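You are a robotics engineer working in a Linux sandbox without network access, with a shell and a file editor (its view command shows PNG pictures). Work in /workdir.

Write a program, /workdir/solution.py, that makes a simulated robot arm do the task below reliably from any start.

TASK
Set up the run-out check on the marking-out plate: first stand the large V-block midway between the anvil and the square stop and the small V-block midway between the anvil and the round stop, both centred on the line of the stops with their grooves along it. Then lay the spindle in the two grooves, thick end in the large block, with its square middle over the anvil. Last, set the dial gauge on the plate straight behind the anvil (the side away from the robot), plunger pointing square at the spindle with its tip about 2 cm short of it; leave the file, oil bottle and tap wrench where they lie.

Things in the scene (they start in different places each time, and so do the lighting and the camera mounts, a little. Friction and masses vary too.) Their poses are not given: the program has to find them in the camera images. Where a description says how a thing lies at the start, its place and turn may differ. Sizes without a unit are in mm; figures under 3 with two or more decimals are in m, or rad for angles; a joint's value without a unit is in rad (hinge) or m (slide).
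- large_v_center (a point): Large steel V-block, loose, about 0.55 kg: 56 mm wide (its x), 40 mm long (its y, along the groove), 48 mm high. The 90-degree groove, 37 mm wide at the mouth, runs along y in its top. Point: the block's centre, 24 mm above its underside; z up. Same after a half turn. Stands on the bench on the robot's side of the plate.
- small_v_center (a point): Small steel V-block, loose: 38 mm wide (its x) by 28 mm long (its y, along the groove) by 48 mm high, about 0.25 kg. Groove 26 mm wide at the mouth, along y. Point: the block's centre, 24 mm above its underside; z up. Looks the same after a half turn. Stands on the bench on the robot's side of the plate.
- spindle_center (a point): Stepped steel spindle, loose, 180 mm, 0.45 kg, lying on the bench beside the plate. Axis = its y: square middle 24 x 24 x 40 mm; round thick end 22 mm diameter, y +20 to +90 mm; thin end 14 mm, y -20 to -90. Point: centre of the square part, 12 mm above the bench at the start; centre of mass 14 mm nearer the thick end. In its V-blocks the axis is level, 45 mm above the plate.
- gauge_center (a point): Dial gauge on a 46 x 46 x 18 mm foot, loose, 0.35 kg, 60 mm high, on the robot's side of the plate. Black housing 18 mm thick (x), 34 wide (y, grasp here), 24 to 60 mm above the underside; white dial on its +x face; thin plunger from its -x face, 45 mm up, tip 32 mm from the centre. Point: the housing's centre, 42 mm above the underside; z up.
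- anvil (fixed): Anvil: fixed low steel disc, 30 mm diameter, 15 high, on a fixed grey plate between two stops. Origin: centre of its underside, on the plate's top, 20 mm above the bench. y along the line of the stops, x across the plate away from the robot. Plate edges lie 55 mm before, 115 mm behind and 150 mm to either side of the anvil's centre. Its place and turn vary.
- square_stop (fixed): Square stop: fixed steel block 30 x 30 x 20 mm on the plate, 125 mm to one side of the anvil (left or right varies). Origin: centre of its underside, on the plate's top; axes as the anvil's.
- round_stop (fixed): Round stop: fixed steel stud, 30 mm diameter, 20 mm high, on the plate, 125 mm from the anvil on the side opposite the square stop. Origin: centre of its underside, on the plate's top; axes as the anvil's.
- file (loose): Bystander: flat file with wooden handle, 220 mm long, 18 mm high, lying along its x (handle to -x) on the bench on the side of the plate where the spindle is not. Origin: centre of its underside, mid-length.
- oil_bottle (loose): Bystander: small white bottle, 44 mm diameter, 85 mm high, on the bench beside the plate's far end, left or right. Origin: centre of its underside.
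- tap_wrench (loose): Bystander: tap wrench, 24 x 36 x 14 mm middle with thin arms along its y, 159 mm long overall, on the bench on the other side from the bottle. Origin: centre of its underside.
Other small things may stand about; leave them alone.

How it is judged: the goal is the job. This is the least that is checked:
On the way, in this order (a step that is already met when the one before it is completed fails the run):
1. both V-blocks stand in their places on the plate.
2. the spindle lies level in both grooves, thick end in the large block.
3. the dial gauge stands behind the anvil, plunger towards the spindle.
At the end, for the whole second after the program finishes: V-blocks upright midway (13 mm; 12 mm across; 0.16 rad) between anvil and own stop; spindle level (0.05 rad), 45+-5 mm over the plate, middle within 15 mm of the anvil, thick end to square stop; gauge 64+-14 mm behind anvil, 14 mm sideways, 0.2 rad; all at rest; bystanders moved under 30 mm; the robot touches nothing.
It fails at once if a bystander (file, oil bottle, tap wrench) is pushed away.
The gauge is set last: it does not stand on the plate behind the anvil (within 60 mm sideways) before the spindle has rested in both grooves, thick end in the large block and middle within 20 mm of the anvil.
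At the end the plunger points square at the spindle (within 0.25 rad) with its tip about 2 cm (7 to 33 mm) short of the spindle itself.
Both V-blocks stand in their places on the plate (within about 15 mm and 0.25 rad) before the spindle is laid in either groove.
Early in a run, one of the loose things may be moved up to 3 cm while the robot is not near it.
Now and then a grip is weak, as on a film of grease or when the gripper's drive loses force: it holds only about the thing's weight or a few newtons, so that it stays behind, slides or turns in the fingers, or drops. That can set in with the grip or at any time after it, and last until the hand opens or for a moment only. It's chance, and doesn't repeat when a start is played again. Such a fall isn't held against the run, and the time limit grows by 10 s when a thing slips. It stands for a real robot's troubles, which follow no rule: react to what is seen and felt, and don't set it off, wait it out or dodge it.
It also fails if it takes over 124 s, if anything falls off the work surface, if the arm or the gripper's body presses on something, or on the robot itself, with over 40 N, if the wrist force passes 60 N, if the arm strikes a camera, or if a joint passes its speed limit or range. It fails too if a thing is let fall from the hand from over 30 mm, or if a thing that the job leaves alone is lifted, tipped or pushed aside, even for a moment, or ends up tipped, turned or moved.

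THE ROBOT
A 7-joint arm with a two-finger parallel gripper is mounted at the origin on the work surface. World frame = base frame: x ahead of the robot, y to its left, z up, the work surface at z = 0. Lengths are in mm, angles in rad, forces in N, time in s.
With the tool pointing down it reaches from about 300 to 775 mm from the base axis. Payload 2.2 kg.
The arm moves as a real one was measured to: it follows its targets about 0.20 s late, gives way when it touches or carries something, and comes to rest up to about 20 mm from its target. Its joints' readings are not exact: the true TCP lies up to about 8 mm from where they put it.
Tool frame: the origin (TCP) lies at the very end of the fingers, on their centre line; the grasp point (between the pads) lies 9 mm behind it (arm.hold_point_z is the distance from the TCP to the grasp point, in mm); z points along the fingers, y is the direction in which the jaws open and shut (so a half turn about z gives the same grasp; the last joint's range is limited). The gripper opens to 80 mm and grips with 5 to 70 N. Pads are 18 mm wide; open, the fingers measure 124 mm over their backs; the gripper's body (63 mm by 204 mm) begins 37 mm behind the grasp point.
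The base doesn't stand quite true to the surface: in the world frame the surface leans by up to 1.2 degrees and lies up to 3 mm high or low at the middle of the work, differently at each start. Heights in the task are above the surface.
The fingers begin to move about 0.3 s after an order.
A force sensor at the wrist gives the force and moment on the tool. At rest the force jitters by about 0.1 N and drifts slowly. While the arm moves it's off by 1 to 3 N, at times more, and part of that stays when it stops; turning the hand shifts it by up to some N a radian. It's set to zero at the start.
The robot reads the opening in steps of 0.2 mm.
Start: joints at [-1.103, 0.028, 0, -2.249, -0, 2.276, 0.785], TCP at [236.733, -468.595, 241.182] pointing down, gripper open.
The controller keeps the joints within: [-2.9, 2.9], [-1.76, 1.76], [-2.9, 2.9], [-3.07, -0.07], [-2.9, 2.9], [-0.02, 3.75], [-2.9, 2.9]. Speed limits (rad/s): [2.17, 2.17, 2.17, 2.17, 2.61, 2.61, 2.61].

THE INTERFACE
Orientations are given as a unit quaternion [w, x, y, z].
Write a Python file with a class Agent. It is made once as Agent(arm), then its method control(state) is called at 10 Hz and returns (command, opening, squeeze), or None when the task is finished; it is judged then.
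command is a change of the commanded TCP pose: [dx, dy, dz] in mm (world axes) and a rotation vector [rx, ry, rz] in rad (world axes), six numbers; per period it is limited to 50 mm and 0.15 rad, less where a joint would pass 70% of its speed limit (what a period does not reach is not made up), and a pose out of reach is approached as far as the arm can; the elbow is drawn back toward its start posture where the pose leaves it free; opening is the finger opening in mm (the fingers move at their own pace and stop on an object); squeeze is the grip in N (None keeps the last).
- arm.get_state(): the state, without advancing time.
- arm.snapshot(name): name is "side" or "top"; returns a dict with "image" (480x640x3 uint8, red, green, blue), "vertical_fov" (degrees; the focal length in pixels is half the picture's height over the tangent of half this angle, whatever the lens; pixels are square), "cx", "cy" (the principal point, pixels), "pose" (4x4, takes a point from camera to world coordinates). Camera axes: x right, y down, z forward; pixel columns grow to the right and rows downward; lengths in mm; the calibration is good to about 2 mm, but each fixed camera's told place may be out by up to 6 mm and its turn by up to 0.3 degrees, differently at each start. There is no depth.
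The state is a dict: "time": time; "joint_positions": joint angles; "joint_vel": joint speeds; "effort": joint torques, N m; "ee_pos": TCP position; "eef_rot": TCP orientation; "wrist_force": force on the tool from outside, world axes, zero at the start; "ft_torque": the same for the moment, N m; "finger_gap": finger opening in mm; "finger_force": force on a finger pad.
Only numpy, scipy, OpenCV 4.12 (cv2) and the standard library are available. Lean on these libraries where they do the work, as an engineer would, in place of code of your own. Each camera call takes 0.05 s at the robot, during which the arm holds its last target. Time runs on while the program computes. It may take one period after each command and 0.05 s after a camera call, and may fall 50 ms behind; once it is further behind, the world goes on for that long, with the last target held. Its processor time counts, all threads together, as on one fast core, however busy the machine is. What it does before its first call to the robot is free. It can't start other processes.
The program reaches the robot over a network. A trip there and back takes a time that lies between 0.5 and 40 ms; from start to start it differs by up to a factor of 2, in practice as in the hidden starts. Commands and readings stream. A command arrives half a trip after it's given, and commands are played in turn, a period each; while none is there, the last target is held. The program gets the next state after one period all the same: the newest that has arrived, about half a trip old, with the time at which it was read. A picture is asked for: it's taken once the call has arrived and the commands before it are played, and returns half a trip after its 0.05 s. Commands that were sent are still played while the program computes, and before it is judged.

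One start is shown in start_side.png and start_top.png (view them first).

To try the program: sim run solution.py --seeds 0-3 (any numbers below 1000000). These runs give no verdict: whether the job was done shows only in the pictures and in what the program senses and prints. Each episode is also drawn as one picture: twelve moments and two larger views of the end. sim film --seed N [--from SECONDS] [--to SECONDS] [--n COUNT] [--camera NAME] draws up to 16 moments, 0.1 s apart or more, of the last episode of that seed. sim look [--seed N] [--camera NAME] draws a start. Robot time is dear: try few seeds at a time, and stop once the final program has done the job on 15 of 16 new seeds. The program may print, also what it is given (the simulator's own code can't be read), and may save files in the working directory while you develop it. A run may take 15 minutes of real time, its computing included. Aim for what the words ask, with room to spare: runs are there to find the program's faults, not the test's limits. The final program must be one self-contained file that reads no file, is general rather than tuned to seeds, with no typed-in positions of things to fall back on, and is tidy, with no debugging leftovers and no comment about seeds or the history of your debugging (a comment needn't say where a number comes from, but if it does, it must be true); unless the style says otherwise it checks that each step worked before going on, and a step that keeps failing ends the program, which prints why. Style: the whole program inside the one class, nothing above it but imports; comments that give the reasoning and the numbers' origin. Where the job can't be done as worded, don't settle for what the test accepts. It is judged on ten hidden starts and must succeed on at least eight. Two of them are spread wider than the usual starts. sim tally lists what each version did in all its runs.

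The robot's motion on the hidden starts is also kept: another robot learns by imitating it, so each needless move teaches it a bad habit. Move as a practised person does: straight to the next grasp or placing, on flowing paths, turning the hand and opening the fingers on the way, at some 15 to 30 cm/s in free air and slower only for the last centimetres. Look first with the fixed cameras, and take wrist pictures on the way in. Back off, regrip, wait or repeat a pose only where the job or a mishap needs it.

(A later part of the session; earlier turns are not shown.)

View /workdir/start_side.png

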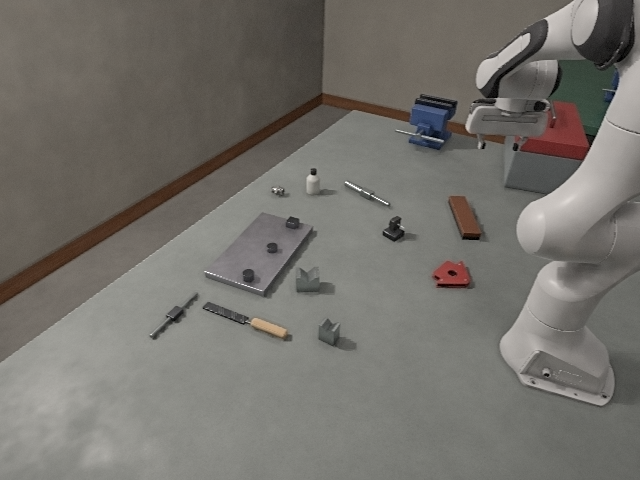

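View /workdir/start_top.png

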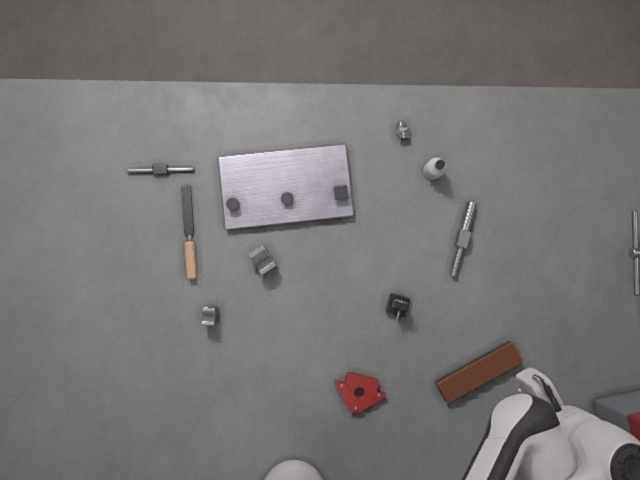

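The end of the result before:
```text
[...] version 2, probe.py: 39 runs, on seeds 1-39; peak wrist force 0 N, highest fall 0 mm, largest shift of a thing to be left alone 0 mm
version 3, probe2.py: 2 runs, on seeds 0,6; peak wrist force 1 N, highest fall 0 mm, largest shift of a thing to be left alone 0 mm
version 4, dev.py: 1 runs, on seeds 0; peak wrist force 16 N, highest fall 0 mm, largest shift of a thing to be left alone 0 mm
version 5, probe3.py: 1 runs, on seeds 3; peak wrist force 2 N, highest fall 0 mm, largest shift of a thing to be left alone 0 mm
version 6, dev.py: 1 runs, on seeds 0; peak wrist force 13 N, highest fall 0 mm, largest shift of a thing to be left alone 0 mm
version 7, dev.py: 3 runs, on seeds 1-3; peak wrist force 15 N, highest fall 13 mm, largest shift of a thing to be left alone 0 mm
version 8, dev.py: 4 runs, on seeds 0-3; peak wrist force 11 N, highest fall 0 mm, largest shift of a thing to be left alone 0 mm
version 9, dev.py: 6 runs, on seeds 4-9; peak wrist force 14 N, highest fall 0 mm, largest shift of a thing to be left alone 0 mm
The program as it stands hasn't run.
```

```bash
cd /workdir && sed -n 244,500p solution.py
```

```bash
cd /workdir && sed -n 500,752p solution.py
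```

```text
                hanging = np.median(forces[-5:])
                if np.linalg.norm(self.push()) > 25:
                    self.halt(self.pose)
                    return "it met something on the way"
                continue
            # Touch-down: the weight comes off the wrist. 3.5 N is above the sensor's wander.
            support = self.state["wrist_force"][2] - hanging
            if support > 3.5 and name == "spindle" and height > 7 and support < 12:
                # One end is down early, so it has turned in the fingers or met a groove's flank:
                # a light grip lets it swing level while it is lowered.
                self.squeeze = 10.0
            elif support > 3.5:
                break
            if self.reference()[2] < target[2] - 18:
                self.halt(self.pose)
                return "no support was felt under it"
            if self.clock > down.end - 0.15:
                self.trim_gain[2] = 0
                self.origin[2] -= 0.1 * self.CREEP
        self.halt(self.pose)
        return f"it touched down {height:.0f} mm too high" if height > 14 else None

    def let_go(self, name, grip, reason):
        """After a mishap: open, back out along the fingers and have the thing looked for."""
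        print(f"{name}: {reason}; looking again.")
        self.things[name].lost = True
        self.opening = min(80.0, grip.width + 24)
        yield from self.fingers_open(grip.width)

    def fingers_stop(self):
        deadline, last = self.clock + 2, np.inf
        start = self.state["finger_gap"]
        while self.clock < deadline and (last - self.state["finger_gap"] > 0.5 or start - last < 2):
            last = self.state["finger_gap"]
            yield

    def fingers_open(self, width):
        deadline = self.clock + 2
        while self.state["finger_gap"] < width + 3:
            if self.clock > deadline:
                raise RuntimeError("the fingers do not open")
            yield

    def final_check(self):
        """Rise clear of the gauge and look; move further off only if that leaves something hidden."""
        self.trim_gain = np.ones(6)
        if self.pose[2] < 130:
            rise = self.stroke(np.array([0, 0, 145 - self.pose[2], 0, 0, 0]), self.clock, 0.9)
            while self.clock < rise.end:
                yield
        yield from self.look()
        for thing in self.things.values():
            thing.lost |= thing.unseen

    def search(self):
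        """Find lost things again: from where the hand is if they are in plain view there, else
        after drawing it aside, and then in whatever way they lie."""
        self.trim_gain = np.ones(6)
        for _ in range(2):      # the hand comes to rest, and so does what fell
            yield
        yield from self.look()
        for name, thing in self.things.items():
            if thing.lost and not self.on_plate(thing.pos, 30):
                fit = self.find(name, self.views[1:], 1, upright=True)
                if fit.score > self.MATCH + 0.1:
                    thing.pos, thing.rot, thing.lost, thing.unseen = fit.pos, fit.rot, False, False
        lost = [thing for thing in self.things.values() if thing.lost]
        if not lost:
            return
        spots = np.vstack([thing.pos + self.grid(30, 2) for thing in lost]
                          + [t.pos + self.grid(25, 1) for t in self.things.values() if self.on_plate(t.pos)])
        here = self.reference()
        options = [np.r_[here[:2] + shift[:2], 150, here[3], 0, 0] for shift in self.grid(60, 5)]
        options = [p for p in options if 330 < np.hypot(*p[:2]) < 720 and abs(self.last_joint(p)) < 2.75]
        vantage = min(options, key=lambda p: np.linalg.norm(p[:2] - here[:2])
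                      + 1500 * sum(self.hidden(view, spots, p).mean() for view in self.views))
        _, down = self.travel(vantage, self.hand_points(self.opening))
        while self.clock < down.end + 0.1:
            yield
        yield from self.look()
        for name, thing in self.things.items():
            if thing.lost:
                fit = self.find(name, self.views, 1)
                if fit.score < self.MATCH:
                    fit = self.find(name, self.views, 3)
                if fit.score < self.TRACE + 0.05:
                    raise RuntimeError(f"{name} cannot be found again")
                thing.pos, thing.rot, thing.lost, thing.unseen = fit.pos, fit.rot, False, False
        yield

    # ------------------------------------------------------------------ grips and paths

    def choose_grip(self, name, goal, keep=None):
        """The quickest grip that clears the neighbours and keeps the last joint in its range."""
        thing, here = self.things[name], self.reference()
        goals = [goal.rot] + ([goal.rot @ self.yawed(np.pi)[0]] if name in ("large", "small") else [])
        grips = []
        for index, (axis, width, point, cost) in enumerate(self.GRIPS[name]):
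            # The fingers come from between "up" as it lies and "up" as it will stand: straight
            # down for an upright thing, and at 45 degrees at both ends for one that has toppled.
            jaws = np.eye(3)[axis]
            inward = -(thing.rot[2] + [0, 0, 1])
            inward[axis] = 0
            if abs(thing.rot[2, axis]) > 0.5 or np.linalg.norm(inward) < 1.1:
                continue
            inward /= np.linalg.norm(inward)
            if thing.rot[2, 2] < 0.7:
                point = np.array([0, 0, -2]) + 4 * inward
            for sign in (1, -1):
                hand = np.c_[np.cross(sign * jaws, inward), sign * jaws, inward]
                for k, goal_rot in enumerate(goals):
                    if keep and keep.way != (index, sign, k):
                        continue
                    pick = self.hand_pose(thing.pos + thing.rot @ point, thing.rot @ hand)
                    place = self.hand_pose(goal.pos + goal_rot @ point, goal_rot @ hand)
                    if max(abs(self.last_joint(pick)), abs(self.last_joint(place))) > (2.85 if keep else 2.75):
                        continue
                    turning = abs(pick - here)[3:].max() + abs(place - pick)[3:].max()
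                    for play in (24, 12):
                        opening = min(80.0, width + play)
                        room = self.clearance(self.placed(self.hand_points(opening), np.array([pick, place])), name).min()
                        grips.append(Record(
                            way=(index, sign, k), pick=pick, place=place, width=width, opening=opening, in_hand=hand.T,
                            room=room, cost=cost + turning / self.TURN_SPEED + (24 - play) / 12 + 0.6 * max(0, 7 - room)))
        if not grips:
            raise RuntimeError(f"{name} lies so that the hand cannot set it right")
        return min(grips, key=lambda grip: grip.cost)

    def travel(self, target, points, skip=None):
        """Plan up, over and down: as low and with corners as round as keeps the points clear."""
        start = self.reference(np.inf)
        flat = (target - start) * [1, 1, 0, 1, 1, 1]
        line = start + np.outer(np.linspace(0, 1, 14), flat)
        for apex in max(start[2], target[2]) + np.arange(0, 161, 10):
            line[:, 2] = apex
            swept = self.placed(points, line)
            if self.clearance(swept, skip).min() > 16 and swept[..., 2].min() > 30:
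                break
        up, down = (np.array([0, 0, z, 0, 0, 0]) for z in (apex - start[2], target[2] - apex))
        t_up, t_over, t_down = self.duration(up), self.duration(flat), 1.25 * self.duration(down)
        u = np.linspace(0, 1, 12)

        def overlap(end, lift, t_lift, way):
            """How much of a vertical stroke may run together with the level one."""
            for share in (0.85, 0.7, 0.55, 0.4, 0.25):
                shared = min(share * t_lift, t_over / 1.6)
                level = np.outer(self.ease(u * shared / t_over), way)
                poses = end + np.outer(self.ease(1 - (1 - u) * shared / t_lift), lift)
                straight, swept = self.placed(points, poses), self.placed(points, poses + level)
                # Near the end the points are close to things anyway; ask for room as they swing out.
                need = np.minimum(12, 3 * np.linalg.norm(swept - straight, axis=-1).max(1) - 1.5)
                room = np.minimum(self.clearance(swept, skip), swept[..., 2].min(1))
                if np.all((room > need) | (need < 0)):
                    return shared
            return 0.0

        rise = self.stroke(up, self.clock, t_up)
        over = self.stroke(flat, rise.end - overlap(start, up, t_up, flat), t_over)
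        return over, self.stroke(down, over.end - overlap(target, -down, t_down, -flat), t_down)

    def clearance(self, points, skip):
        """Least distance from each set of points to the boxes of all things but one."""
        room = np.full(len(points), np.inf)
        for name, thing in self.things.items():
            if name != skip:
                local = (points - thing.pos) @ thing.rot
                for centre, size in self.BOXES[name]:
                    out = abs(local - centre) - np.array(size) / 2
                    distance = np.linalg.norm(np.maximum(out, 0), axis=-1) + np.minimum(out.max(-1), 0)
                    room = np.minimum(room, distance.min(1))
        return room

    @staticmethod
    def hand_points(gap):
        """Outline of the fingers (15 mm thick at the tip, 24 at the root) and of the gripper's body."""
        fingers = [(x, side * (gap / 2 + y), -z) for x in (-10, 10) for side in (-1, 1)
                   for y, z in ((0, 0), (15, 0), (0, 18), (17, 18), (24, 32))]
        body = [(x, y, -46) for x in (-31, 0, 31) for y in np.linspace(-102, 102, 13)]
        wrist = [(x, 0, z) for x in (-48, 48) for z in (-115, -160)]
        return np.array(fingers + body + wrist)

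    def body_points(self, name):
        corners = np.array([(x, y, z) for x in (-1, 1) for y in (-1, -0.33, 0.33, 1) for z in (-1, 1)]) / 2
        return np.vstack([np.array(centre) + corners * size for centre, size in self.BOXES[name]])

    def placed(self, points, poses):
        return points @ self.hand_rot(poses).transpose(0, 2, 1) + poses[:, None, :3]

    def hand_rot(self, pose):
        """A hand pose is (x, y, z, yaw, pitch, roll), the angles counted from pointing down."""
        return Rotation.from_euler("ZYX", pose[..., 3:]).as_matrix() @ self.DOWN

    def hand_pose(self, pos, rot):
        """The yaw is unwrapped so that it tells the last joint's angle (see last_joint)."""
        angles = Rotation.from_matrix(rot @ self.DOWN).as_euler("ZYX")
        middle = np.arctan2(pos[1], pos[0]) + np.pi / 4
        angles[0] = middle + (angles[0] - middle + np.pi) % (2 * np.pi) - np.pi
        return np.r_[pos, angles]

    @staticmethod
    def last_joint(pose):
        """At the start pose joint 7 is at pi / 4 and the yaw equals the arm's bearing."""
        return np.arctan2(pose[1], pose[0]) + np.pi / 4 - pose[3]

    # ------------------------------------------------------------------ following the strokes

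    @staticmethod
    def ease(u):
        u = np.clip(u, 0, 1)
        return u ** 3 * (10 - 15 * u + 6 * u * u)

    def duration(self, change):
        """Long strokes are bound by speed, short ones by acceleration (about 1 m/s2)."""
        length, turn = np.linalg.norm(change[:3]), abs(change[3:]).max()
        return max(1.875 * length / self.SPEED, 1.875 * turn / self.TURN_SPEED,
                   0.075 * np.sqrt(length), 0.9 * np.sqrt(turn), 0.1)

    def stroke(self, change, start, duration):
        self.strokes.append(Record(change=change, start=start, end=start + duration))
        return self.strokes[-1]

    def reference(self, time=None):
        time = self.clock if time is None else time
        return self.origin + sum(s.change * self.ease((time - s.start) / (s.end - s.start)) for s in self.strokes)

    def halt(self, pose):
        self.origin, self.wanted, self.strokes, self.trim_gain = pose.copy(), pose, [], np.zeros(6)

    def arrived(self, stroke, tolerance):
        """The arm's own lag is 0.3 s; past twice that, what is left will not go by waiting."""
        error = np.linalg.norm((self.pose - self.reference(np.inf))[:3])
        return self.clock > stroke.end + 0.6 or (self.clock > stroke.end - 0.2 and error < tolerance)

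    def push(self):
        """Force on the hand since the fingers were last at work, the sensor's drift left out."""
        return self.state["wrist_force"] - self.force_zero

    def read(self, state):
        reported = self.hand_pose(state["ee_pos"], Rotation.from_quat(state["eef_rot"], scalar_first=True).as_matrix())
        if self.state is None:
            self.halt(reported)
            self.sent, self.aims = reported, [(state["time"], reported)]
            self.before = (state["time"] - 0.1, reported)
        else:
            # A long pause for thought must not make the path jump.
            self.clock += min(state["time"] - self.state["time"], 0.12)
            self.before = (self.state["time"], self.reported)
        self.state, self.reported = state, reported
        self.pose = reported + self.hand_fix(reported)

    def command(self):
        """Aim the arm off the path by as much as it is known to give. What offset remains
        is found by comparing the hand with its lagged aims, and trimmed away."""
        now, wanted = self.state["time"], self.reference(self.clock + 0.1)
        times, aims = (np.array(column) for column in zip(*self.aims))
        past = np.array([np.interp(now - 0.1 * np.arange(7), times, column) for column in aims.T])
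        error = self.reported - past @ self.ARM_RESPONSE - self.trim
```

```text
        error = self.reported - past @ self.ARM_RESPONSE - self.trim
        # In fast motion the error is mostly the network's delay, which passes by itself.
        pace = (past[:, 1] - past[:, 3]) * [1, 1, 0.4, 100, 100, 100] / 0.2
        self.trim += 0.3 / (1 + pace @ pace / 50 ** 2) * self.trim_gain * error
        self.fix += 0.4 * self.trim_gain * (self.hand_fix(wanted) - self.fix)
        self.force_zero += 0.1 * self.trim_gain[2] * self.push()
        aim = wanted - self.fix - self.trim
        self.aims = self.aims[-20:] + [(max(now, times[-1]) + 1e-4, aims[-1]), (now + 0.1, aim)]

        last, new = self.sent, aim - self.give(wanted)
        for part, most in ((slice(0, 3), 48.0), (slice(3, 6), 0.148)):
            new[part] = last[part] + (new - last)[part] / max(1, np.linalg.norm((new - last)[part]) / most)
        self.sent = new
        turn = Rotation.from_matrix(self.hand_rot(new) @ self.hand_rot(last).T).as_rotvec()
        return np.r_[(new - last)[:3], turn]

    def give(self, wanted):
        bearing = np.arctan2(wanted[1], wanted[0])
        outward, leftward, _ = self.yawed(bearing)[0].T
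        step, self.wanted = (wanted - self.wanted)[:3], wanted
        out, up = outward @ step, step[2]
        # The friction swings round over the first 8 mm after a reversal.
        moves = np.array([out, up, out - up, leftward @ step])
        self.heading += (np.sign(moves) - self.heading) * (1 - np.exp(-abs(moves) / 8))
        radial, height, sideways, tilt = self.GIVE @ np.r_[out, up, self.heading, self.load, 1]
        turn = wanted[3] - bearing
        return np.r_[radial * outward + sideways * leftward + (0, 0, height), 0, tilt * np.cos(turn), tilt * np.sin(turn)]

    # ------------------------------------------------------------------ finding things

    def survey(self):
        """Find everything from one pair of pictures, while the arm is still out of the way."""
        top, side = views = self.views = [self.view(name) for name in ("top", "side")]
        field, xy, free = self.bench_map(top)
        self.find_plate(views, *self.proposals("plate", field, xy, free, 1)[0])
        free &= ~self.on_plate(xy, 10)

        fits = [self.refine("spindle", views, self.best(
            "spindle", views, np.r_[place, 12], self.yawed(yaw + np.array([-0.04, 0, 0.04])),
            self.grid(2.5, 3, (-3, 0, 3)), True), 2) for place, yaw in self.proposals("spindle", field, xy, free, 4)]
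        found = {"spindle": max(fits, key=lambda fit: fit.score - self.tint(top, fit))}

        # Compact things show as patches with edges in many directions. The larger shapes choose
        # first, since the small block's outline also fits parts of them. A shadow can pull a patch
        # some 30 mm off its thing.
        spread = cv2.GaussianBlur(abs(field), (0, 0), 5) - abs(self.blur(field, 5))
        patches = [xy[cell] for cell in self.peaks(spread * free, 20)]
        patches = [p for p in patches if not self.hidden(top, np.r_[p, 0][None], top.hand)[0]][:14]
        for name in ("large", "gauge", "bottle", "small"):
            rots, height = self.yawed(self.turns(name)), self.half_height(name, np.eye(3))
            fits = [self.best(name, views, np.r_[p, height], rots, self.grid(4, 9), True) for p in patches]
            fits = [self.refine(name, views, self.best(
                name, views, fit.pos, self.yawed([-0.1, 0, 0.1]) @ fit.rot, self.grid(2, 2, (-6, -3, 0, 3, 6)), True), 2)
                for fit in sorted(fits, key=lambda fit: -fit.score)[:3]]
            fit = max(fits, key=lambda fit: fit.score)
            if name != "bottle" or fit.score > self.MATCH:      # the bottle is only an obstacle
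                found[name] = fit
                patches = [p for p in patches if np.hypot(*(p - fit.pos[:2])) > 35]

        self.adjust(views, found)
        for name, fit in found.items():
            fit = self.refine(name, views, self.resting(name, fit.pos, fit.rot))
            if fit.score < self.MATCH - 0.08:
                raise RuntimeError(f"{name} is not to be seen")
            rot = self.thick_end_ahead(views, fit) if name == "spindle" else fit.rot
            self.things[name] = Record(pos=fit.pos, rot=rot, home=Record(pos=fit.pos, rot=rot), lost=False, unseen=False)

    def find_plate(self, views, place, yaw):
        top, side = views
        rots = self.yawed(yaw + np.array([-0.02, 0, 0.02]))
        fits = {sign: self.refine(name, [top], self.best(name, [top], np.r_[place, 20], rots, self.grid(2, 3), True))
                for sign, name in ((1, "plate"), (-1, "mirrored plate"))}
        self.square_side = max(fits, key=lambda sign: fits[sign].score)
        self.plate_shape = "plate" if self.square_side > 0 else "mirrored plate"
        fit = fits[self.square_side]
        if fit.score < 0.5:
            raise RuntimeError("the plate is not to be seen")
        self.things["plate"] = Record(pos=fit.pos, rot=fit.rot, lost=False, unseen=False)
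        # First, rough alignment of the side camera: the two mounts' errors add up to some 30 mm.
        seen = self.best(self.plate_shape, [side], fit.pos, rots, self.grid(2.5, 13), True)
        self.side_fix[:3] = fit.pos - self.refine(self.plate_shape, [side], seen).pos
        self.aim(side)

    def adjust(self, views, found):
        """Fit the side camera's pose and the bench's lean so that both cameras agree on all things."""
        top, side = views
        plate, pairs = self.things["plate"], []
        for name, fit in {self.plate_shape: plate, **found}.items():
            own = [self.refine(name, [v], self.best(name, [v], fit.pos, fit.rot[None], self.grid(1.5, 4), True))
                   for v in views]
            height = 20 if fit is plate else self.half_height(name, fit.rot)
            pairs.append((fit, height, *(self.project(v, o.pos) for v, o in zip(views, own))))

        def place(fit, height, pixel):
            return self.back_project(top, pixel, height + (fit.pos - plate.pos)[:2] @ self.lean)

        # Spreads from the task: 6 mm and 0.3 degrees at most per camera, 1.2 degrees of lean.
        spread = np.array([5, 5, 5, 0.004, 0.004, 0.004, 0.01, 0.01])

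        def residuals(x):
            self.side_fix, self.lean = np.split(x * spread, [6])
            self.aim(side)
            miss = np.array([self.project(side, place(fit, z, a)) - b for fit, z, a, b in pairs]) / 0.6
            return np.r_[miss.real, miss.imag, x]

        residuals(optimize.least_squares(residuals, np.zeros(8), loss="soft_l1").x)
        for fit, height, pixel, _ in pairs[1:]:
            fit.pos = place(fit, height, pixel)

    def look(self, skip=None):
        """Take both pictures, measure the hand in them and follow the things that are in view."""
        top = self.view("top")
        yield       # a command in between, since the arm is held for each picture
        self.views = [top, self.view("side")]
        self.measure_hand(*self.views)
        covered = ("large", "small") if self.in_place("spindle") else ()
        for name, thing in self.things.items():
            if name in (skip, "plate", *covered) or thing.lost:
                continue
            points = thing.pos + self.body_points(name) @ thing.rot.T
            views = [v for v in self.views if self.hidden(v, points, v.hand).mean() < 0.15]
            if not views:
                continue
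            fit = self.refine(name, views, thing)
            if fit.score < self.MATCH + 0.1:      # moved by up to 30 mm, perhaps
                rots = self.yawed(np.arange(-4, 5) * 0.08) @ thing.rot
                wide = self.refine(name, views, self.best(name, views, thing.pos, rots, self.grid(3.5, 10), True))
                if wide.score > max(self.MATCH, fit.score + 0.07):
                    thing.pos, thing.rot, thing.unseen = wide.pos, wide.rot, False
                    continue
            # A faint fit shows that the thing is there, but only a clear one from above says where.
            from_above = views[0].name == "top"
            if fit.score > self.MATCH + 0.06 and from_above:
                thing.pos, thing.rot = fit.pos, fit.rot
            if fit.score > self.TRACE:
                thing.unseen &= not from_above and fit.score < self.TRACE + 0.06
            elif from_above and name != "bottle":
                thing.lost = True

    def find(self, name, views, reach, upright=False):
        """Search tile by tile round where a thing was lost, in the ways it can lie."""
        thing = self.things[name]
        known = [(self.plate_shape if n == "plate" else n, t) for n, t in self.things.items() if not t.lost]
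        rest = [self.without(view, known) for view in views]
        # Turns about x and y; a toppled gauge leans on its housing or its plunger.
        ways = {"spindle": [(0, 0)], "gauge": [(0, 0), (0, 1.85), (0, -1.3), (1.7, 0), (-1.7, 0)]}.get(
            name, [(0, 0), (np.pi / 2, 0), (0, np.pi / 2), (np.pi, 0)])
        fits = []
        for k, way in enumerate(Rotation.from_euler("xy", ways[:1] if upright else ways).as_matrix()):
            rots = self.yawed(np.arange(24) * np.pi / 12 if k else self.turns(name)) @ way
            for tile in self.grid(42, reach):
                centre = self.resting(name, thing.pos + tile, way).pos
                shifts = self.grid(4.2, 5)
                shifts[:, 2] = self.floor(centre + shifts) - self.floor(centre)
                # The spindle may lie across things at any height, which only the top view forgives.
                fits.append(self.best(name, rest[:1] if name == "spindle" else rest, centre, rots, shifts, True))
        fits = sorted(fits, key=lambda fit: -fit.score)[:4]
        if name == "spindle" and not upright:
            fits.append(self.goal(name))
        fit = max((self.settle(name, views, fit, upright) for fit in fits), key=lambda fit: fit.score)
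        if name == "spindle":
            # It hardly ever tumbles end over end, so the way it pointed before counts too.
            fit.rot = self.thick_end_ahead(views, fit, fit.rot[:, 1] @ thing.rot[:, 1])
        return fit

    def settle(self, name, views, fit, upright):
        """Refine a fit, letting the thing also lie higher or aslant if that fits clearly better."""
        flat = self.refine(name, views, self.best(name, views, fit.pos, fit.rot[None], self.grid(2, 2), True))
        if upright:
            return flat
        ray = (views[0].eye - fit.pos) / (views[0].eye - fit.pos)[2]
        slants = [(a, 0) for a in np.arange(-7, 8) * 0.07] if name == "spindle" else [
            (a, b) for a in np.arange(-2, 3) * 0.2 for b in np.arange(-2, 3) * 0.2]
        tilts = Rotation.from_euler("xy", slants).as_matrix()
        heading = fit.rot if name == "spindle" else np.eye(3)
        shifts = np.vstack([self.grid(3, 1) + ray * z for z in np.arange(0, 58 if name == "spindle" else 16, 3)])
        free = self.best(name, views, fit.pos, heading @ tilts @ heading.T @ fit.rot, shifts, True)
        free = self.refine(name, views, free, 2)
        if free.score < flat.score + 0.05:
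            return flat
        free.score -= 0.03
        return free

    def thick_end_ahead(self, views, fit, vote=0.0):
        """Turn the spindle's y toward its thick end. Highlights and shadows mislead the edges, but
        both ends are lit alike: across them the shading is the same, stretched by 22 / 14."""
        axis = fit.rot[:, 1]
        for view in views:
            across = np.cross(axis, view.eye - fit.pos)
            across /= np.linalg.norm(across)

            def shading(end, radius):
                offsets = radius * np.linspace(-1.4, 1.4, 25) + np.arange(-3.5, 3.6, 0.5)[:, None]
                points = fit.pos + end * axis * np.linspace(30, 84, 22)[:, None, None, None] + across * offsets[..., None]
                return np.log(self.sample(view.grey, self.project(view, points)) + 15).mean(0)

            for end in (1, -1):
                thick, thin = shading(end, 11)[:, None], shading(-end, 7)
                vote -= end * np.log(((thick - thin).std(-1) / (thick.std(-1) + thin.std(-1))).min())
        return fit.rot if vote > 0 else fit.rot @ self.yawed(np.pi)[0]

    def tint(self, view, fit):
        """Penalty that tells the file, with its wooden handle, from the spindle."""
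        pixels = self.project(view, fit.pos + np.outer(np.linspace(-85, 85, 30), fit.rot[:, 1]))
        return 0.01 * max(0, self.sample(view.redness, pixels).mean() - 10)

    def on_plate(self, points, margin=0):
        plate = self.things["plate"]
        local = (points[..., :2] - plate.pos[:2]) @ plate.rot[:2, :2]
        return np.all(abs(local - (30, 0)) < np.add((85, 150), margin), axis=-1)

    def floor(self, points):
        return (points - self.things["plate"].pos)[..., :2] @ self.lean + 20 * self.on_plate(points)

    def half_height(self, name, rot):
        return -(self.body_points(name) @ rot[2]).min()

    def resting(self, name, pos, rot):
        return Record(pos=np.r_[pos[:2], self.floor(pos) + self.half_height(name, rot)], rot=rot)

    # ------------------------------------------------------------------ finding the hand

    def hand_fix(self, pose):
        """Scene pose minus reported pose of the hand; nearer measurements count for more."""
        fix = np.zeros(6)
        if self.hand_fixes:
            where, shift, weight = (np.array(column) for column in zip(*self.hand_fixes))
            fix[:2] = np.average(shift, axis=0, weights=weight / (((where - pose[:3]) ** 2).sum(1) + 60 ** 2))
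        if self.height_fixes:
            fix[2] = np.median(self.height_fixes)
        return fix

    def measure_hand(self, top, side):
        """x and y from the disc on the wrist in the top view, z from the black pads in the side view."""
        arm = self.yawed(np.arctan2(top.hand[1], top.hand[0]))[0]
        rot = self.hand_rot(top.hand)
        disc = top.hand[:3] - self.DISC_BEHIND * rot[:, 2] + arm @ (self.DISC_OUTWARD, self.DISC_LEFT, 0)
        fit = self.refine("disc", [top], self.best("disc", [top], disc, rot[None], self.grid(1.5, 12), True))
        if fit.score > 0.55:
            moving = np.linalg.norm(self.reported[:3] - self.before[1][:3]) > 2
            self.hand_fixes.append((top.hand[:3], top.fix[:2] + (fit.pos - disc)[:2], 0.3 if moving else 1.0))
        tcp, rot = side.hand[:3] - side.fix[:3] + self.hand_fix(side.hand)[:3], self.hand_rot(side.hand)
        sight = (side.eye - tcp)[:2] / np.linalg.norm((side.eye - tcp)[:2])
        if self.hand_fixes and abs(sight @ rot[:2, 1]) < 0.8:      # else the body hides the pads
            gap = self.state["finger_gap"] / 2      # the pads' size is as they show in the pictures
            self.shapes["pads"] = np.concatenate([self.prism(self.rectangle(0, y, 14.5, 7), "z", -17, -1, 3)
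                                                  for y in (gap + 3.6, -gap - 3.6)])
            shifts = np.array([(-sight[1] * a, sight[0] * a, z) for a in range(-6, 7) for z in np.arange(-14, 14.1, 0.7)])
            fit = self.best("pads", [side], tcp, rot[None], shifts)
            if fit.score > self.MATCH + 0.06:
                self.height_fixes.append(self.hand_fix(side.hand)[2] + fit.pos[2] - tcp[2])
        self.pose = self.reported + self.hand_fix(self.reported)
```

```bash
cd /workdir && python3 lg.py 13 0 0 x | cut -c1-260; cat > t1.py <<'E'
from rp import *
H=load(13); t=[]
for h in H:
    V=views(h)
    if 9<V[0].t<20:
        g=A.goal('large')
        for v in V:
            pts=g.pos+A.body_points('large')@g.rot.T
            print(round(v.t,1),v.name,A.hidden(v,pts,v.hand).mean())
            t.append(tile(v,g.pos,(60,45),4,[('large',g)]))
save(t,4)
E
python3 t1.py
```

View /workdir/pics/t0.png

```text
0.00 [ 235.5 -466.2  237.9] -1.10 ref [-0.0  0.0 -0.0] trim [ 0.0 -0.0  0.0] F [0.0 0.0 0.0] M [0 0 1] op 80 gap 80.4 ff 0.0 cpu 0.92
0.1 survey {'plate': ([686.0, -20.0], -0.09), 'spindle': ([508.0, -408.0], -1.67), 'large': ([456.0, -60.0], 2.81), 'gauge': ([445.0, 162.0], 0.32), 'bottle': ([736.0, 386.0], -0.1), 'small': ([542.0, -139.0], 0.07)} [-3.9 11.2]
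0.1  grip large (0, 1, 1) 80.0 room 25 [-1.9, 0.0, 0.0] [-1.66, 0.0, 0.0]
0.1 travel up 0 0.1s over 0.0-2.7 down -211 1.4-3.0
2.8 look at [ 402. -159.  226.] v [ 149.  230. -103.] fix [0.  7.5] [0.7] {'disc': ('t', 0.9), 'pads': (0.43, array([-1.9, -0.6,  0.7])), 'spindle': ('ts', 0.48), 'large': ('ts', 0.55), 'gauge': ('ts', 0.53), 'bottle': ('ts', 0.66), 'small': ('ts', 0.54)}
2.8  grip large (0, 1, 1) 80.0 room 25 [-1.9, 0.0, 0.0] [-1.66, 0.0, 0.0]
4.2 look at [457. -61.  27.] v [ 4. -1. -1.] fix [-1.5  6.5] [] {'disc': ('t', 0.93), 'pads': (0.25, array([-1.8, -0.8,  2.1])), 'spindle': ('t', 0.56), 'gauge': ('ts', 0.51), 'bottle': ('ts', 0.66), 'small': ('t', 0.43)}
4.2 ! moved small [ 21. -14.   0.] ('t', 0.43)
4.6 held large gap 55.7 off [ 0.3 -1.1 -0.3]
4.6 travel up 37 0.5s over 0.1-1.4 down -10 1.1-1.4
6.6 down [ 0.2 -0.   0.9] gap 55.7
6.9 look at [681. -84.  46.] v [ 2. -0. -0.] fix [-2.9  5.6] [] {'disc': ('t', 0.89), 'pads': (0.3, array([-4.9, -3.4, -1.4])), 'spindle': ('ts', 0.46), 'gauge': ('ts', 0.54), 'bottle': ('ts', 0.66), 'small': ('ts', 0.46)}
7.0  grip small (0, -1, 0) 62 room 13 [-1.54, 0.0, 0.0] [-1.66, 0.0, 0.0]
7.0 travel up 40 0.5s over 0.2-1.1 down -61 0.7-1.4
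7.2 look at [680. -84.  46.] v [2. 3. 4.] fix [-2.8  5.7] [] {'disc': ('t', 0.91), 'pads': (0.25, array([2.5, 1.7, 2.1])), 'spindle': ('ts', 0.47), 'gauge': ('ts', 0.53), 'bottle': ('ts', 0.66), 'small': ('ts', 0.46)}
7.2  grip small (0, -1, 0) 62 room 12 [-1.54, 0.0, 0.0] [-1.66, 0.0, 0.0]
9.1 look at [ 562. -152.   25.] v [ 0.  1. -0.] fix [-1.7  6.9] [] {'disc': ('t', 0.94), 'pads': (0.36, array([0. , 0. , 2.1])), 'spindle': ('t', 0.55), 'large': ('ts', 0.42), 'gauge': ('ts', 0.53), 'bottle': ('ts', 0.66)}
9.5 held small gap 37.7 off [1.  0.2 0.1]
9.5 travel up 89 0.7s over 0.1-1.5 down -60 0.9-1.6
11.8 down [ 1.8 -0.5  1.9] gap 37.7
12.1 look at [694.  42.  49.] v [ 0.  0. -0.] fix [-3.   4.9] [] {'disc': ('t', 0.9), 'pads': (0.28, array([-3.9, -3.2, -2.8])), 'spindle': ('ts', 0.45), 'large': ('t', 0.52), 'gauge': ('s', 0.64), 'bottle': ('ts', 0.66)}
12.1 ! moved large [-14.    2.6   0. ] ('t', 0.52)
12.2  grip large (0, -1, 0) 80.0 room 25 [-1.61, 0.0, 0.0] [-1.66, 0.0, 0.0]
12.2 travel up 40 0.5s over 0.1-0.9 down -43 0.6-1.2
12.4 look at [696.  42.  50.] v [ 4. -0.  8.] fix [-2.8  4.7] [] {'disc': ('t', 0.9), 'pads': (0.38, array([-0.8, -0.6, -2.8])), 'spindle': ('ts', 0.45), 'large': ('t', 0.51), 'gauge': ('s', 0.66), 'bottle': ('ts', 0.66)}
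12.4  grip large (0, -1, 0) 80.0 room 25 [-1.61, 0.0, 0.0] [-1.66, 0.0, 0.0]
13.3 ! letgo large the hand met something on the way in
13.8 look at [672. -86.  67.] v [0. 0. 0.] fix [-2.2  5.6] [] {'disc': ('t', 0.93), 'pads': (0.3, array([-2.5, -1.7, -1.4])), 'spindle': ('ts', 0.47), 'gauge': ('ts', 0.53), 'bottle': ('ts', 0.66), 'small': ('s', 0.39)}
13.8 travel up 83 0.7s over 0.1-1.1 down 0 1.0-1.1
15.2 look at [ 542. -205.  150.] v [10.  4.  3.] fix [-1.5  7.5] [] {'disc': ('t', 0.91), 'pads': (0.35, array([-1.8, -0.8, -1.4])), 'spindle': ('ts', 0.45), 'gauge': ('ts', 0.53), 'bottle': ('ts', 0.66), 'small': ('ts', 0.41)}
15.2 ! found large 2 1 0.49 [685.4 -81.6  43.3] up [0.0, 0.0, 1.0]
15.6  grip spindle (0, 1, 0) 48 room 22 [-0.07, 0.0, 0.0] [-1.64, 0.0, 0.0]
15.6 travel up 0 0.1s over 0.0-2.3 down -148 1.3-2.4
16.7 look at [ 542. -269.  149.] v [  -9. -153.  -15.] fix [-1.2  6.4] [0.7] {'disc': ('t', 0.91), 'pads': (0.58, array([0.9, 0.4, 0. ])), 'spindle': ('ts', 0.45), 'large': ('ts', 0.49), 'gauge': ('ts', 0.53), 'bottle': ('ts', 0.65), 'small': ('ts', 0.44)}
16.7  grip spindle (0, 1, 0) 48 room 22 [-0.11, 0.0, 0.0] [-1.64, 0.0, 0.0]
19.0 look at [ 524. -413.    0.] v [-1.  1. -2.] fix [0.  6.8] [] {'disc': ('t', 0.85), 'large': ('ts', 0.48), 'gauge': ('ts', 0.53), 'bottle': ('ts', 0.66), 'small': ('ts', 0.44)}
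19.4 held spindle gap 23.8 off [ 6.3 -4.1 -2.4]
19.4 travel up 92 0.7s over 0.1-2.5 down -30 2.1-2.6
22.7 down [1.3 0.6 3. ] gap 24.0
23.0 look at [690. -36.  60.] v [ 0. -0.  0.] fix [-2.6  5.1] [] {'disc': ('t', 0.88), 'pads': (0.24, array([-4.8, -3.6, -3.5])), 'gauge': ('ts', 0.53), 'bottle': ('ts', 0.66)}
23.1  grip gauge (0, -1, 0) 58 room 25 [0.35, 0.0, 0.0] [-0.09, 0.0, 0.0]
23.1 travel up 40 0.5s over 0.1-2.9 down -65 2.3-3.1
24.9 look at [545.  80. 102.] v [-171.  123.    7.] fix [-2.9  5.6] [] {'disc': ('t', 0.94), 'pads': (0.37, array([-0.8, -0.6,  3.5])), 'spindle': ('t', 0.45), 'gauge': ('s', 0.65), 'bottle': ('ts', 0.66)}
24.9  grip gauge (0, -1, 0) 58 room 25 [0.35, 0.0, 0.0] [-0.09, 0.0, 0.0]
26.8 look at [445. 161.  34.] v [ 0. -2. -1.] fix [-2.7  4.7] [] {'disc': ('t', 0.92), 'spindle': ('ts', 0.39), 'bottle': ('ts', 0.66)}
27.2 held gauge gap 33.7 off [ 0.8 -0.6 -1.1]
27.2 travel up 94 0.7s over 0.1-2.2 down -70 1.7-2.5
30.3 down [ 1.9 -0.6  0.5] gap 33.7
30.6 look at [756. -27.  51.] v [ 0. -0.  0.] fix [-3.1  4.4] [] {'disc': ('t', 0.9), 'pads': (0.27, array([ 2.3,  1.9, -4.9])), 'spindle': ('s', 0.35), 'bottle': ('ts', 0.66)}
31.8 look at [755. -26. 151.] v [-23.   0. -32.] fix [-2.   5.3] [] {'disc': ('t', 0.84), 'pads': (0.31, array([-1.5, -1.3,  0.7])), 'spindle': ('s', 0.38), 'gauge': ('s', 0.41), 'bottle': ('ts', 0.65)}
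12.0 top 0.0
12.1 side 0.5
12.3 top 0.0
12.4 side 0.5
13.6 top 1.0
13.8 side 0.0
15.1 top 0.0
15.2 side 0.0
16.5 top 0.0
16.7 side 0.0
18.8 top 0.0
19.0 side 0.0
```

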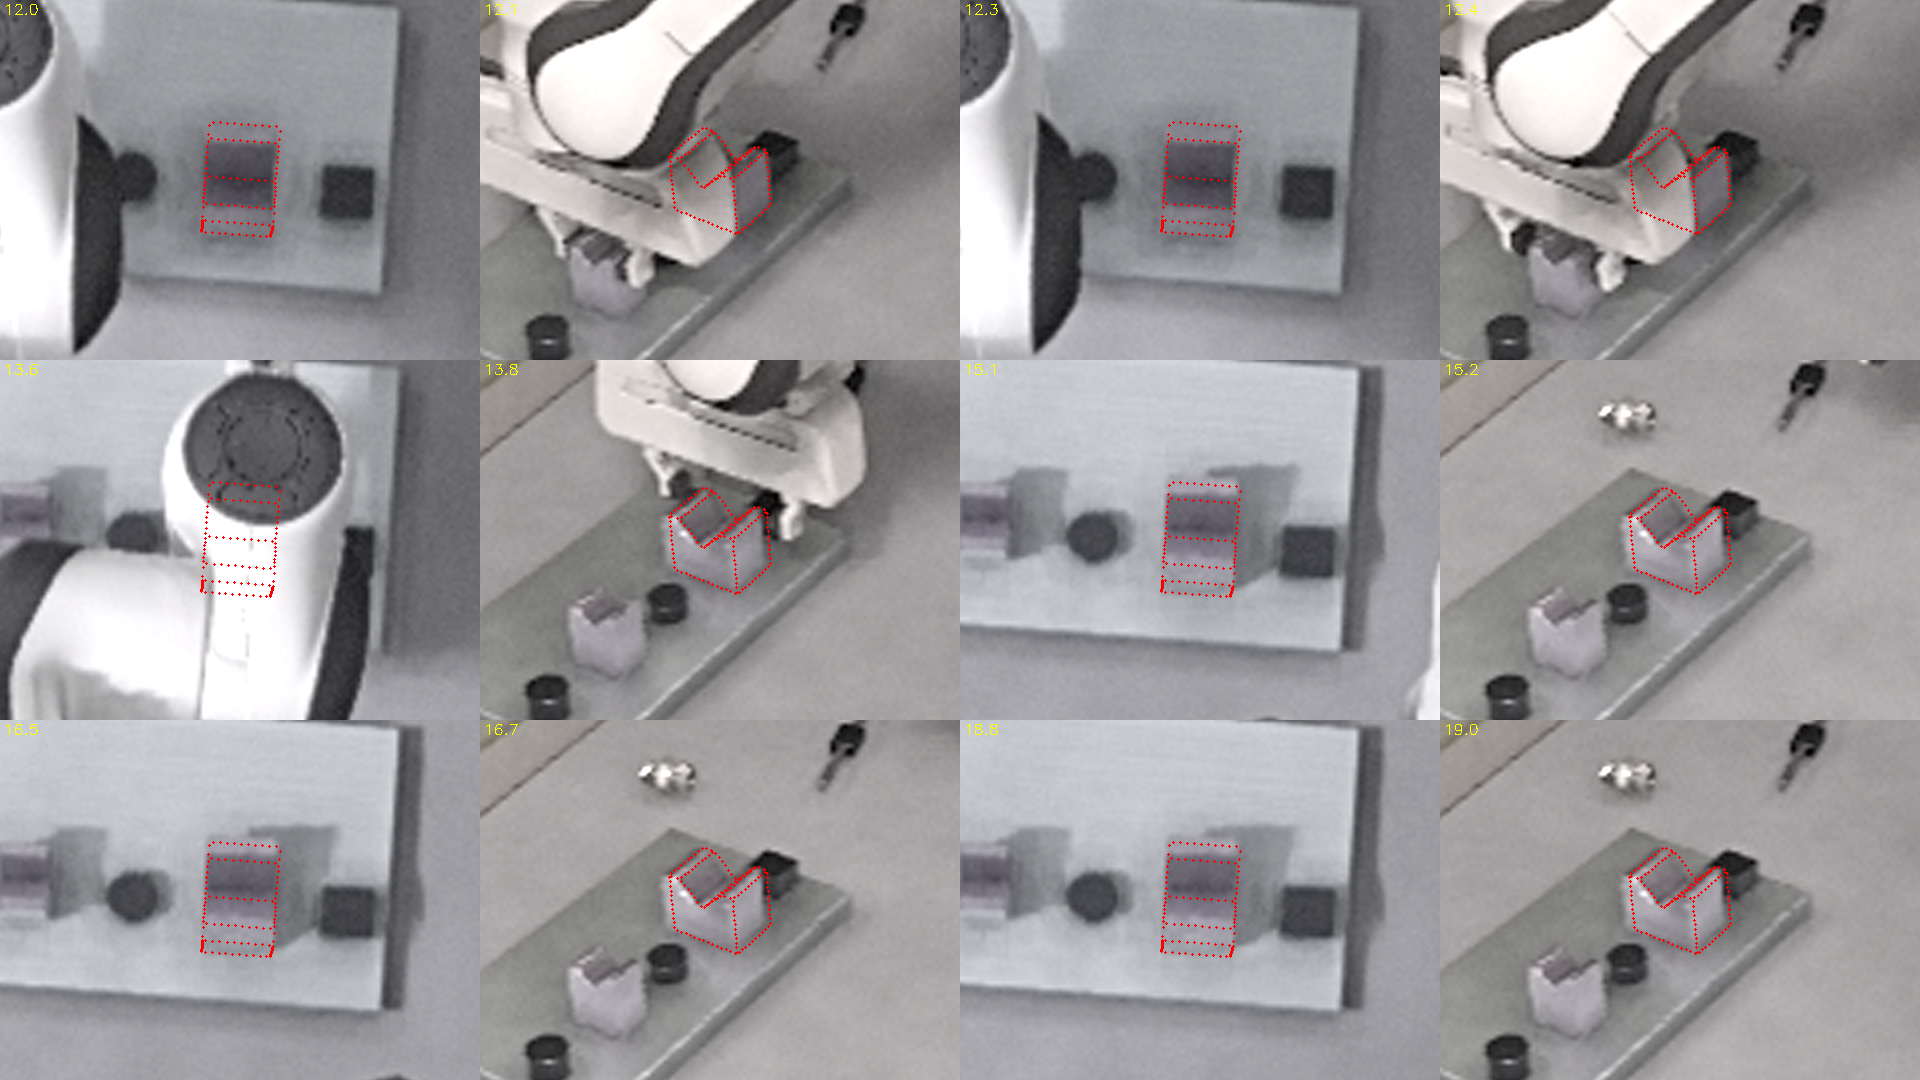

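```bash
cd /workdir && python3 lg.py 13 17.6 20.2 | cut -c1-200; python3 - <<'E'
import pickle
for k in range(7,17):
    log,shots,ev,X=pickle.load(open('log/r%03d.pkl'%k,'rb'))
    print(k,[e for e in ev if 'held spindle' in e or 'moved' in e])
E
```

```text
17.66 [ 521.5 -402.6   59.7] -0.16 ref [ -3.4  -5.7 -33.5] trim [-3.8 -0.5  1.1] F [-0.9 -1.2 -0.5] M [-8  0  3] op 48 gap 48.0 ff 0.0 cpu 0.00
17.76 [ 521.0 -405.1   35.7] -0.13 ref [ -3.0  -4.0 -23.5] trim [-3.7 -0.3  0.7] F [-0.0 -0.3 -2.0] M [-7  1  1] op 48 gap 48.0 ff 0.0 cpu 0.00
17.86 [ 521.0 -405.7   16.5] -0.12 ref [ -3.0  -3.5 -11.9] trim [-3.4 -0.0  0.1] F [-0.5 -1.4 -1.7] M [-5  0  0] op 48 gap 48.0 ff 0.0 cpu 0.00
17.96 [ 521.4 -405.6    4.1] -0.11 ref [-3.5 -3.6 -1.7] trim [-2.8  0.6 -0.7] F [-0.3 -0.5 -1.6] M [-2  0  3] op 48 gap 48.0 ff 0.0 cpu 0.00
18.06 [ 521.9 -406.0   -1.0] -0.10 ref [-3.9 -3.1  3.4] trim [-1.9  1.4 -1.3] F [-0.0 -0.3 -0.7] M [-4  1  2] op 48 gap 48.0 ff 0.0 cpu 0.00
18.16 [ 522.4 -407.4   -0.8] -0.10 ref [-4.4 -1.7  3.2] trim [-1.0  1.6 -1.3] F [-0.4 -0.4  0.1] M [-4  4  1] op 48 gap 48.0 ff 0.0 cpu 0.00
18.26 [ 523.1 -409.6    0.3] -0.10 ref [-5.1  0.4  2.1] trim [ 0.0  1.2 -1.3] F [-0.1 -0.2  0.2] M [-3  0  3] op 48 gap 48.0 ff 0.0 cpu 0.00
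18.36 [ 522.9 -411.4    0.6] -0.10 ref [-5.0  2.2  1.7] trim [ 0.9  0.6 -1.6] F [-0.4 -0.0 -0.1] M [-1  3  2] op 48 gap 48.0 ff 0.0 cpu 0.00
18.46 [ 522.6 -412.9    0.8] -0.10 ref [-4.6  3.8  1.6] trim [ 1.8 -0.2 -2.0] F [ 0.1 -0.3  0.1] M [-3  3  0] op 48 gap 48.0 ff 0.0 cpu 0.00
18.56 [ 522.5 -413.9    0.9] -0.10 ref [-4.5  4.7  1.5] trim [ 2.6 -1.2 -2.3] F [ 0.2 -0.3 -0.1] M [-2  4  1] op 48 gap 48.0 ff 0.0 cpu 0.00
18.66 [ 522.6 -414.2    0.9] -0.10 ref [-4.7  5.0  1.5] trim [ 2.6 -1.2 -2.3] F [-0.2 -0.5 -0.0] M [-2  3  2] op 0 gap 48.0 ff 0.0 cpu 0.00
18.76 [ 522.9 -413.8    0.5] -0.10 ref [-5.0  4.7  1.8] trim [ 2.6 -1.2 -2.3] F [ 0.0 -0.6  0.1] M [0 1 1] op 0 gap 48.0 ff 0.0 cpu 0.01
18.91 [ 524.4 -413.1    0.1] -0.10 ref [-6.5  3.9  2.3] trim [ 2.6 -1.2 -2.3] F [-0.2 -0.2  0.2] M [-1  2  1] op 0 gap 48.0 ff 0.0 cpu 0.04
19.07 [ 524.3 -413.2    0.0] -0.10 ref [-6.3  4.1  2.3] trim [ 2.6 -1.2 -2.3] F [-0.2 -0.2  0.1] M [1 4 0] op 0 gap 41.1 ff 0.0 cpu 0.00
19.17 [ 524.2 -413.4    0.0] -0.10 ref [-6.2  4.3  2.3] trim [ 2.6 -1.2 -2.3] F [-0.2 -0.4 -0.0] M [2 5 0] op 0 gap 31.4 ff 0.0 cpu 0.00
19.27 [ 524.3 -413.3   -0.0] -0.10 ref [-6.3  4.1  2.4] trim [ 2.6 -1.2 -2.3] F [-0.2 -0.2  0.8] M [5 9 5] op 0 gap 23.8 ff 49.8 cpu 0.00
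19.37 [ 524.3 -413.3   -0.0] -0.10 ref [-6.3  4.1  2.4] trim [ 4.0 -2.5 -3.0] F [0.0 0.0 0.9] M [14  4 -2] op 0 gap 23.8 ff 49.8 cpu 0.01
19.47 [ 524.3 -413.3    0.1] -0.10 ref [-6.3  4.1  4.3] trim [ 5.1 -3.5 -3.5] F [ 0.3 -0.0 -1.4] M [ 2 -6 -1] op 0 gap 23.8 ff 49.8 cpu 0.00
19.57 [ 523.6 -413.0    0.6] -0.10 ref [-5.6  4.0 14.2] trim [ 5.7 -4.1 -4.1] F [ 0.5 -0.3 -4.5] M [-2 -3  0] op 0 gap 23.8 ff 49.8 cpu 0.00
19.67 [ 521.5 -411.7    5.4] -0.10 ref [-2.7  4.2 28.9] trim [ 5.9 -4.4 -4.6] F [-0.1  0.4 -6.2] M [2 6 1] op 0 gap 23.8 ff 49.8 cpu 0.00
19.77 [ 520.2 -410.5   19.0] -0.10 ref [ 0.3  6.9 38.9] trim [ 5.9 -4.6 -4.5] F [ 0.1  0.4 -6.3] M [-1  5  1] op 0 gap 23.8 ff 49.8 cpu 0.00
19.87 [ 520.0 -408.7   41.7] -0.11 ref [ 3.7 12.1 37.2] trim [ 5.9 -4.7 -4.3] F [-0.5 -0.3 -4.0] M [-5  9  3] op 0 gap 23.8 ff 49.8 cpu 0.00
19.97 [ 521.3 -404.8   68.8] -0.12 ref [ 7.2 18.6 22.5] trim [ 5.9 -4.9 -3.9] F [-0.3 -1.2 -3.6] M [-11   8   2] op 0 gap 23.8 ff 49.8 cpu 0.00
20.07 [ 524.2 -396.9   92.6] -0.15 ref [10.8 24.9  2.0] trim [ 5.9 -5.0 -3.4] F [-1.1 -1.6 -2.0] M [-10  10   3] op 0 gap 23.8 ff 49.8 cpu 0.00
20.17 [ 528.6 -384.1  106.1] -0.19 ref [ 14.6  30.0 -11.5] trim [ 5.9 -5.0 -3.0] F [-0.2 -1.7 -2.1] M [-8  9  4] op 0 gap 23.8 ff 49.8 cpu 0.00
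7 ["17.6 ! moved small [-1.8  3.8  0. ] ('t', 0.5)", '17.9 held spindle gap 23.6 off [ 4.5  2.1 -1.4]', "23.7 ! moved spindle [-3.5 11.4  0. ] ('ts', 0.42)"]
8 ['19.3 held spindle gap 23.8 off [ 0.8  0.4 -0.2]']
9 ["5.0 ! moved small [ 8.4 13.5  0. ] ('s', 0.5)", '18.6 held spindle gap 23.6 off [ 1.8 -2.6 -0.1]', "24.4 ! moved spindle [0.9 8.1 0. ] ('ts', 0.38)"]
10 ["3.2 ! moved spindle [10.5 26.8  0. ] ('ts', 0.43)", '17.4 held spindle gap 23.6 off [ 2.8 -3.1 -0.8]', "22.6 ! moved spindle [-3.  10.9  0. ] ('t', 0.45)"]
11 ['16.9 held spindle gap 23.8 off [ 0.3  0.1 -1.2]']
12 ["3.5 ! moved small [ 3.8 -1.4  0. ] ('ts', 0.5)", "5.1 ! moved gauge [23.1  7.   0. ] ('ts', 0.56)", "9.2 ! moved large [1.8 3.8 0. ] ('ts', 0.48)", '17.2 held spindle gap 23.8 off [ 3.8 -0.6  0.5]']
13 ["4.2 ! moved small [ 21. -14.   0.] ('t', 0.43)", "12.1 ! moved large [-14.    2.6   0. ] ('t', 0.52)", '19.4 held spindle gap 23.8 off [ 6.3 -4.1 -2.4]']
14 ['16.0 held spindle gap 23.8 off [ 3.  -0.4 -1.4]', '22.0 held spindle gap 23.8 off [ 5.6  2.1 -2.3]']
15 ["2.3 ! moved large [18.   3.5  0. ] ('ts', 0.5)", "12.1 ! moved large [-3.8  1.9  0. ] ('t', 0.47)", '15.6 held spindle gap 23.8 off [ 2.4 -1.4  0.9]']
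16 ["3.0 ! moved small [-13.1  18.9   0. ] ('ts', 0.49)", '16.5 held spindle gap 23.8 off [2.2 0.1 0. ]']
```

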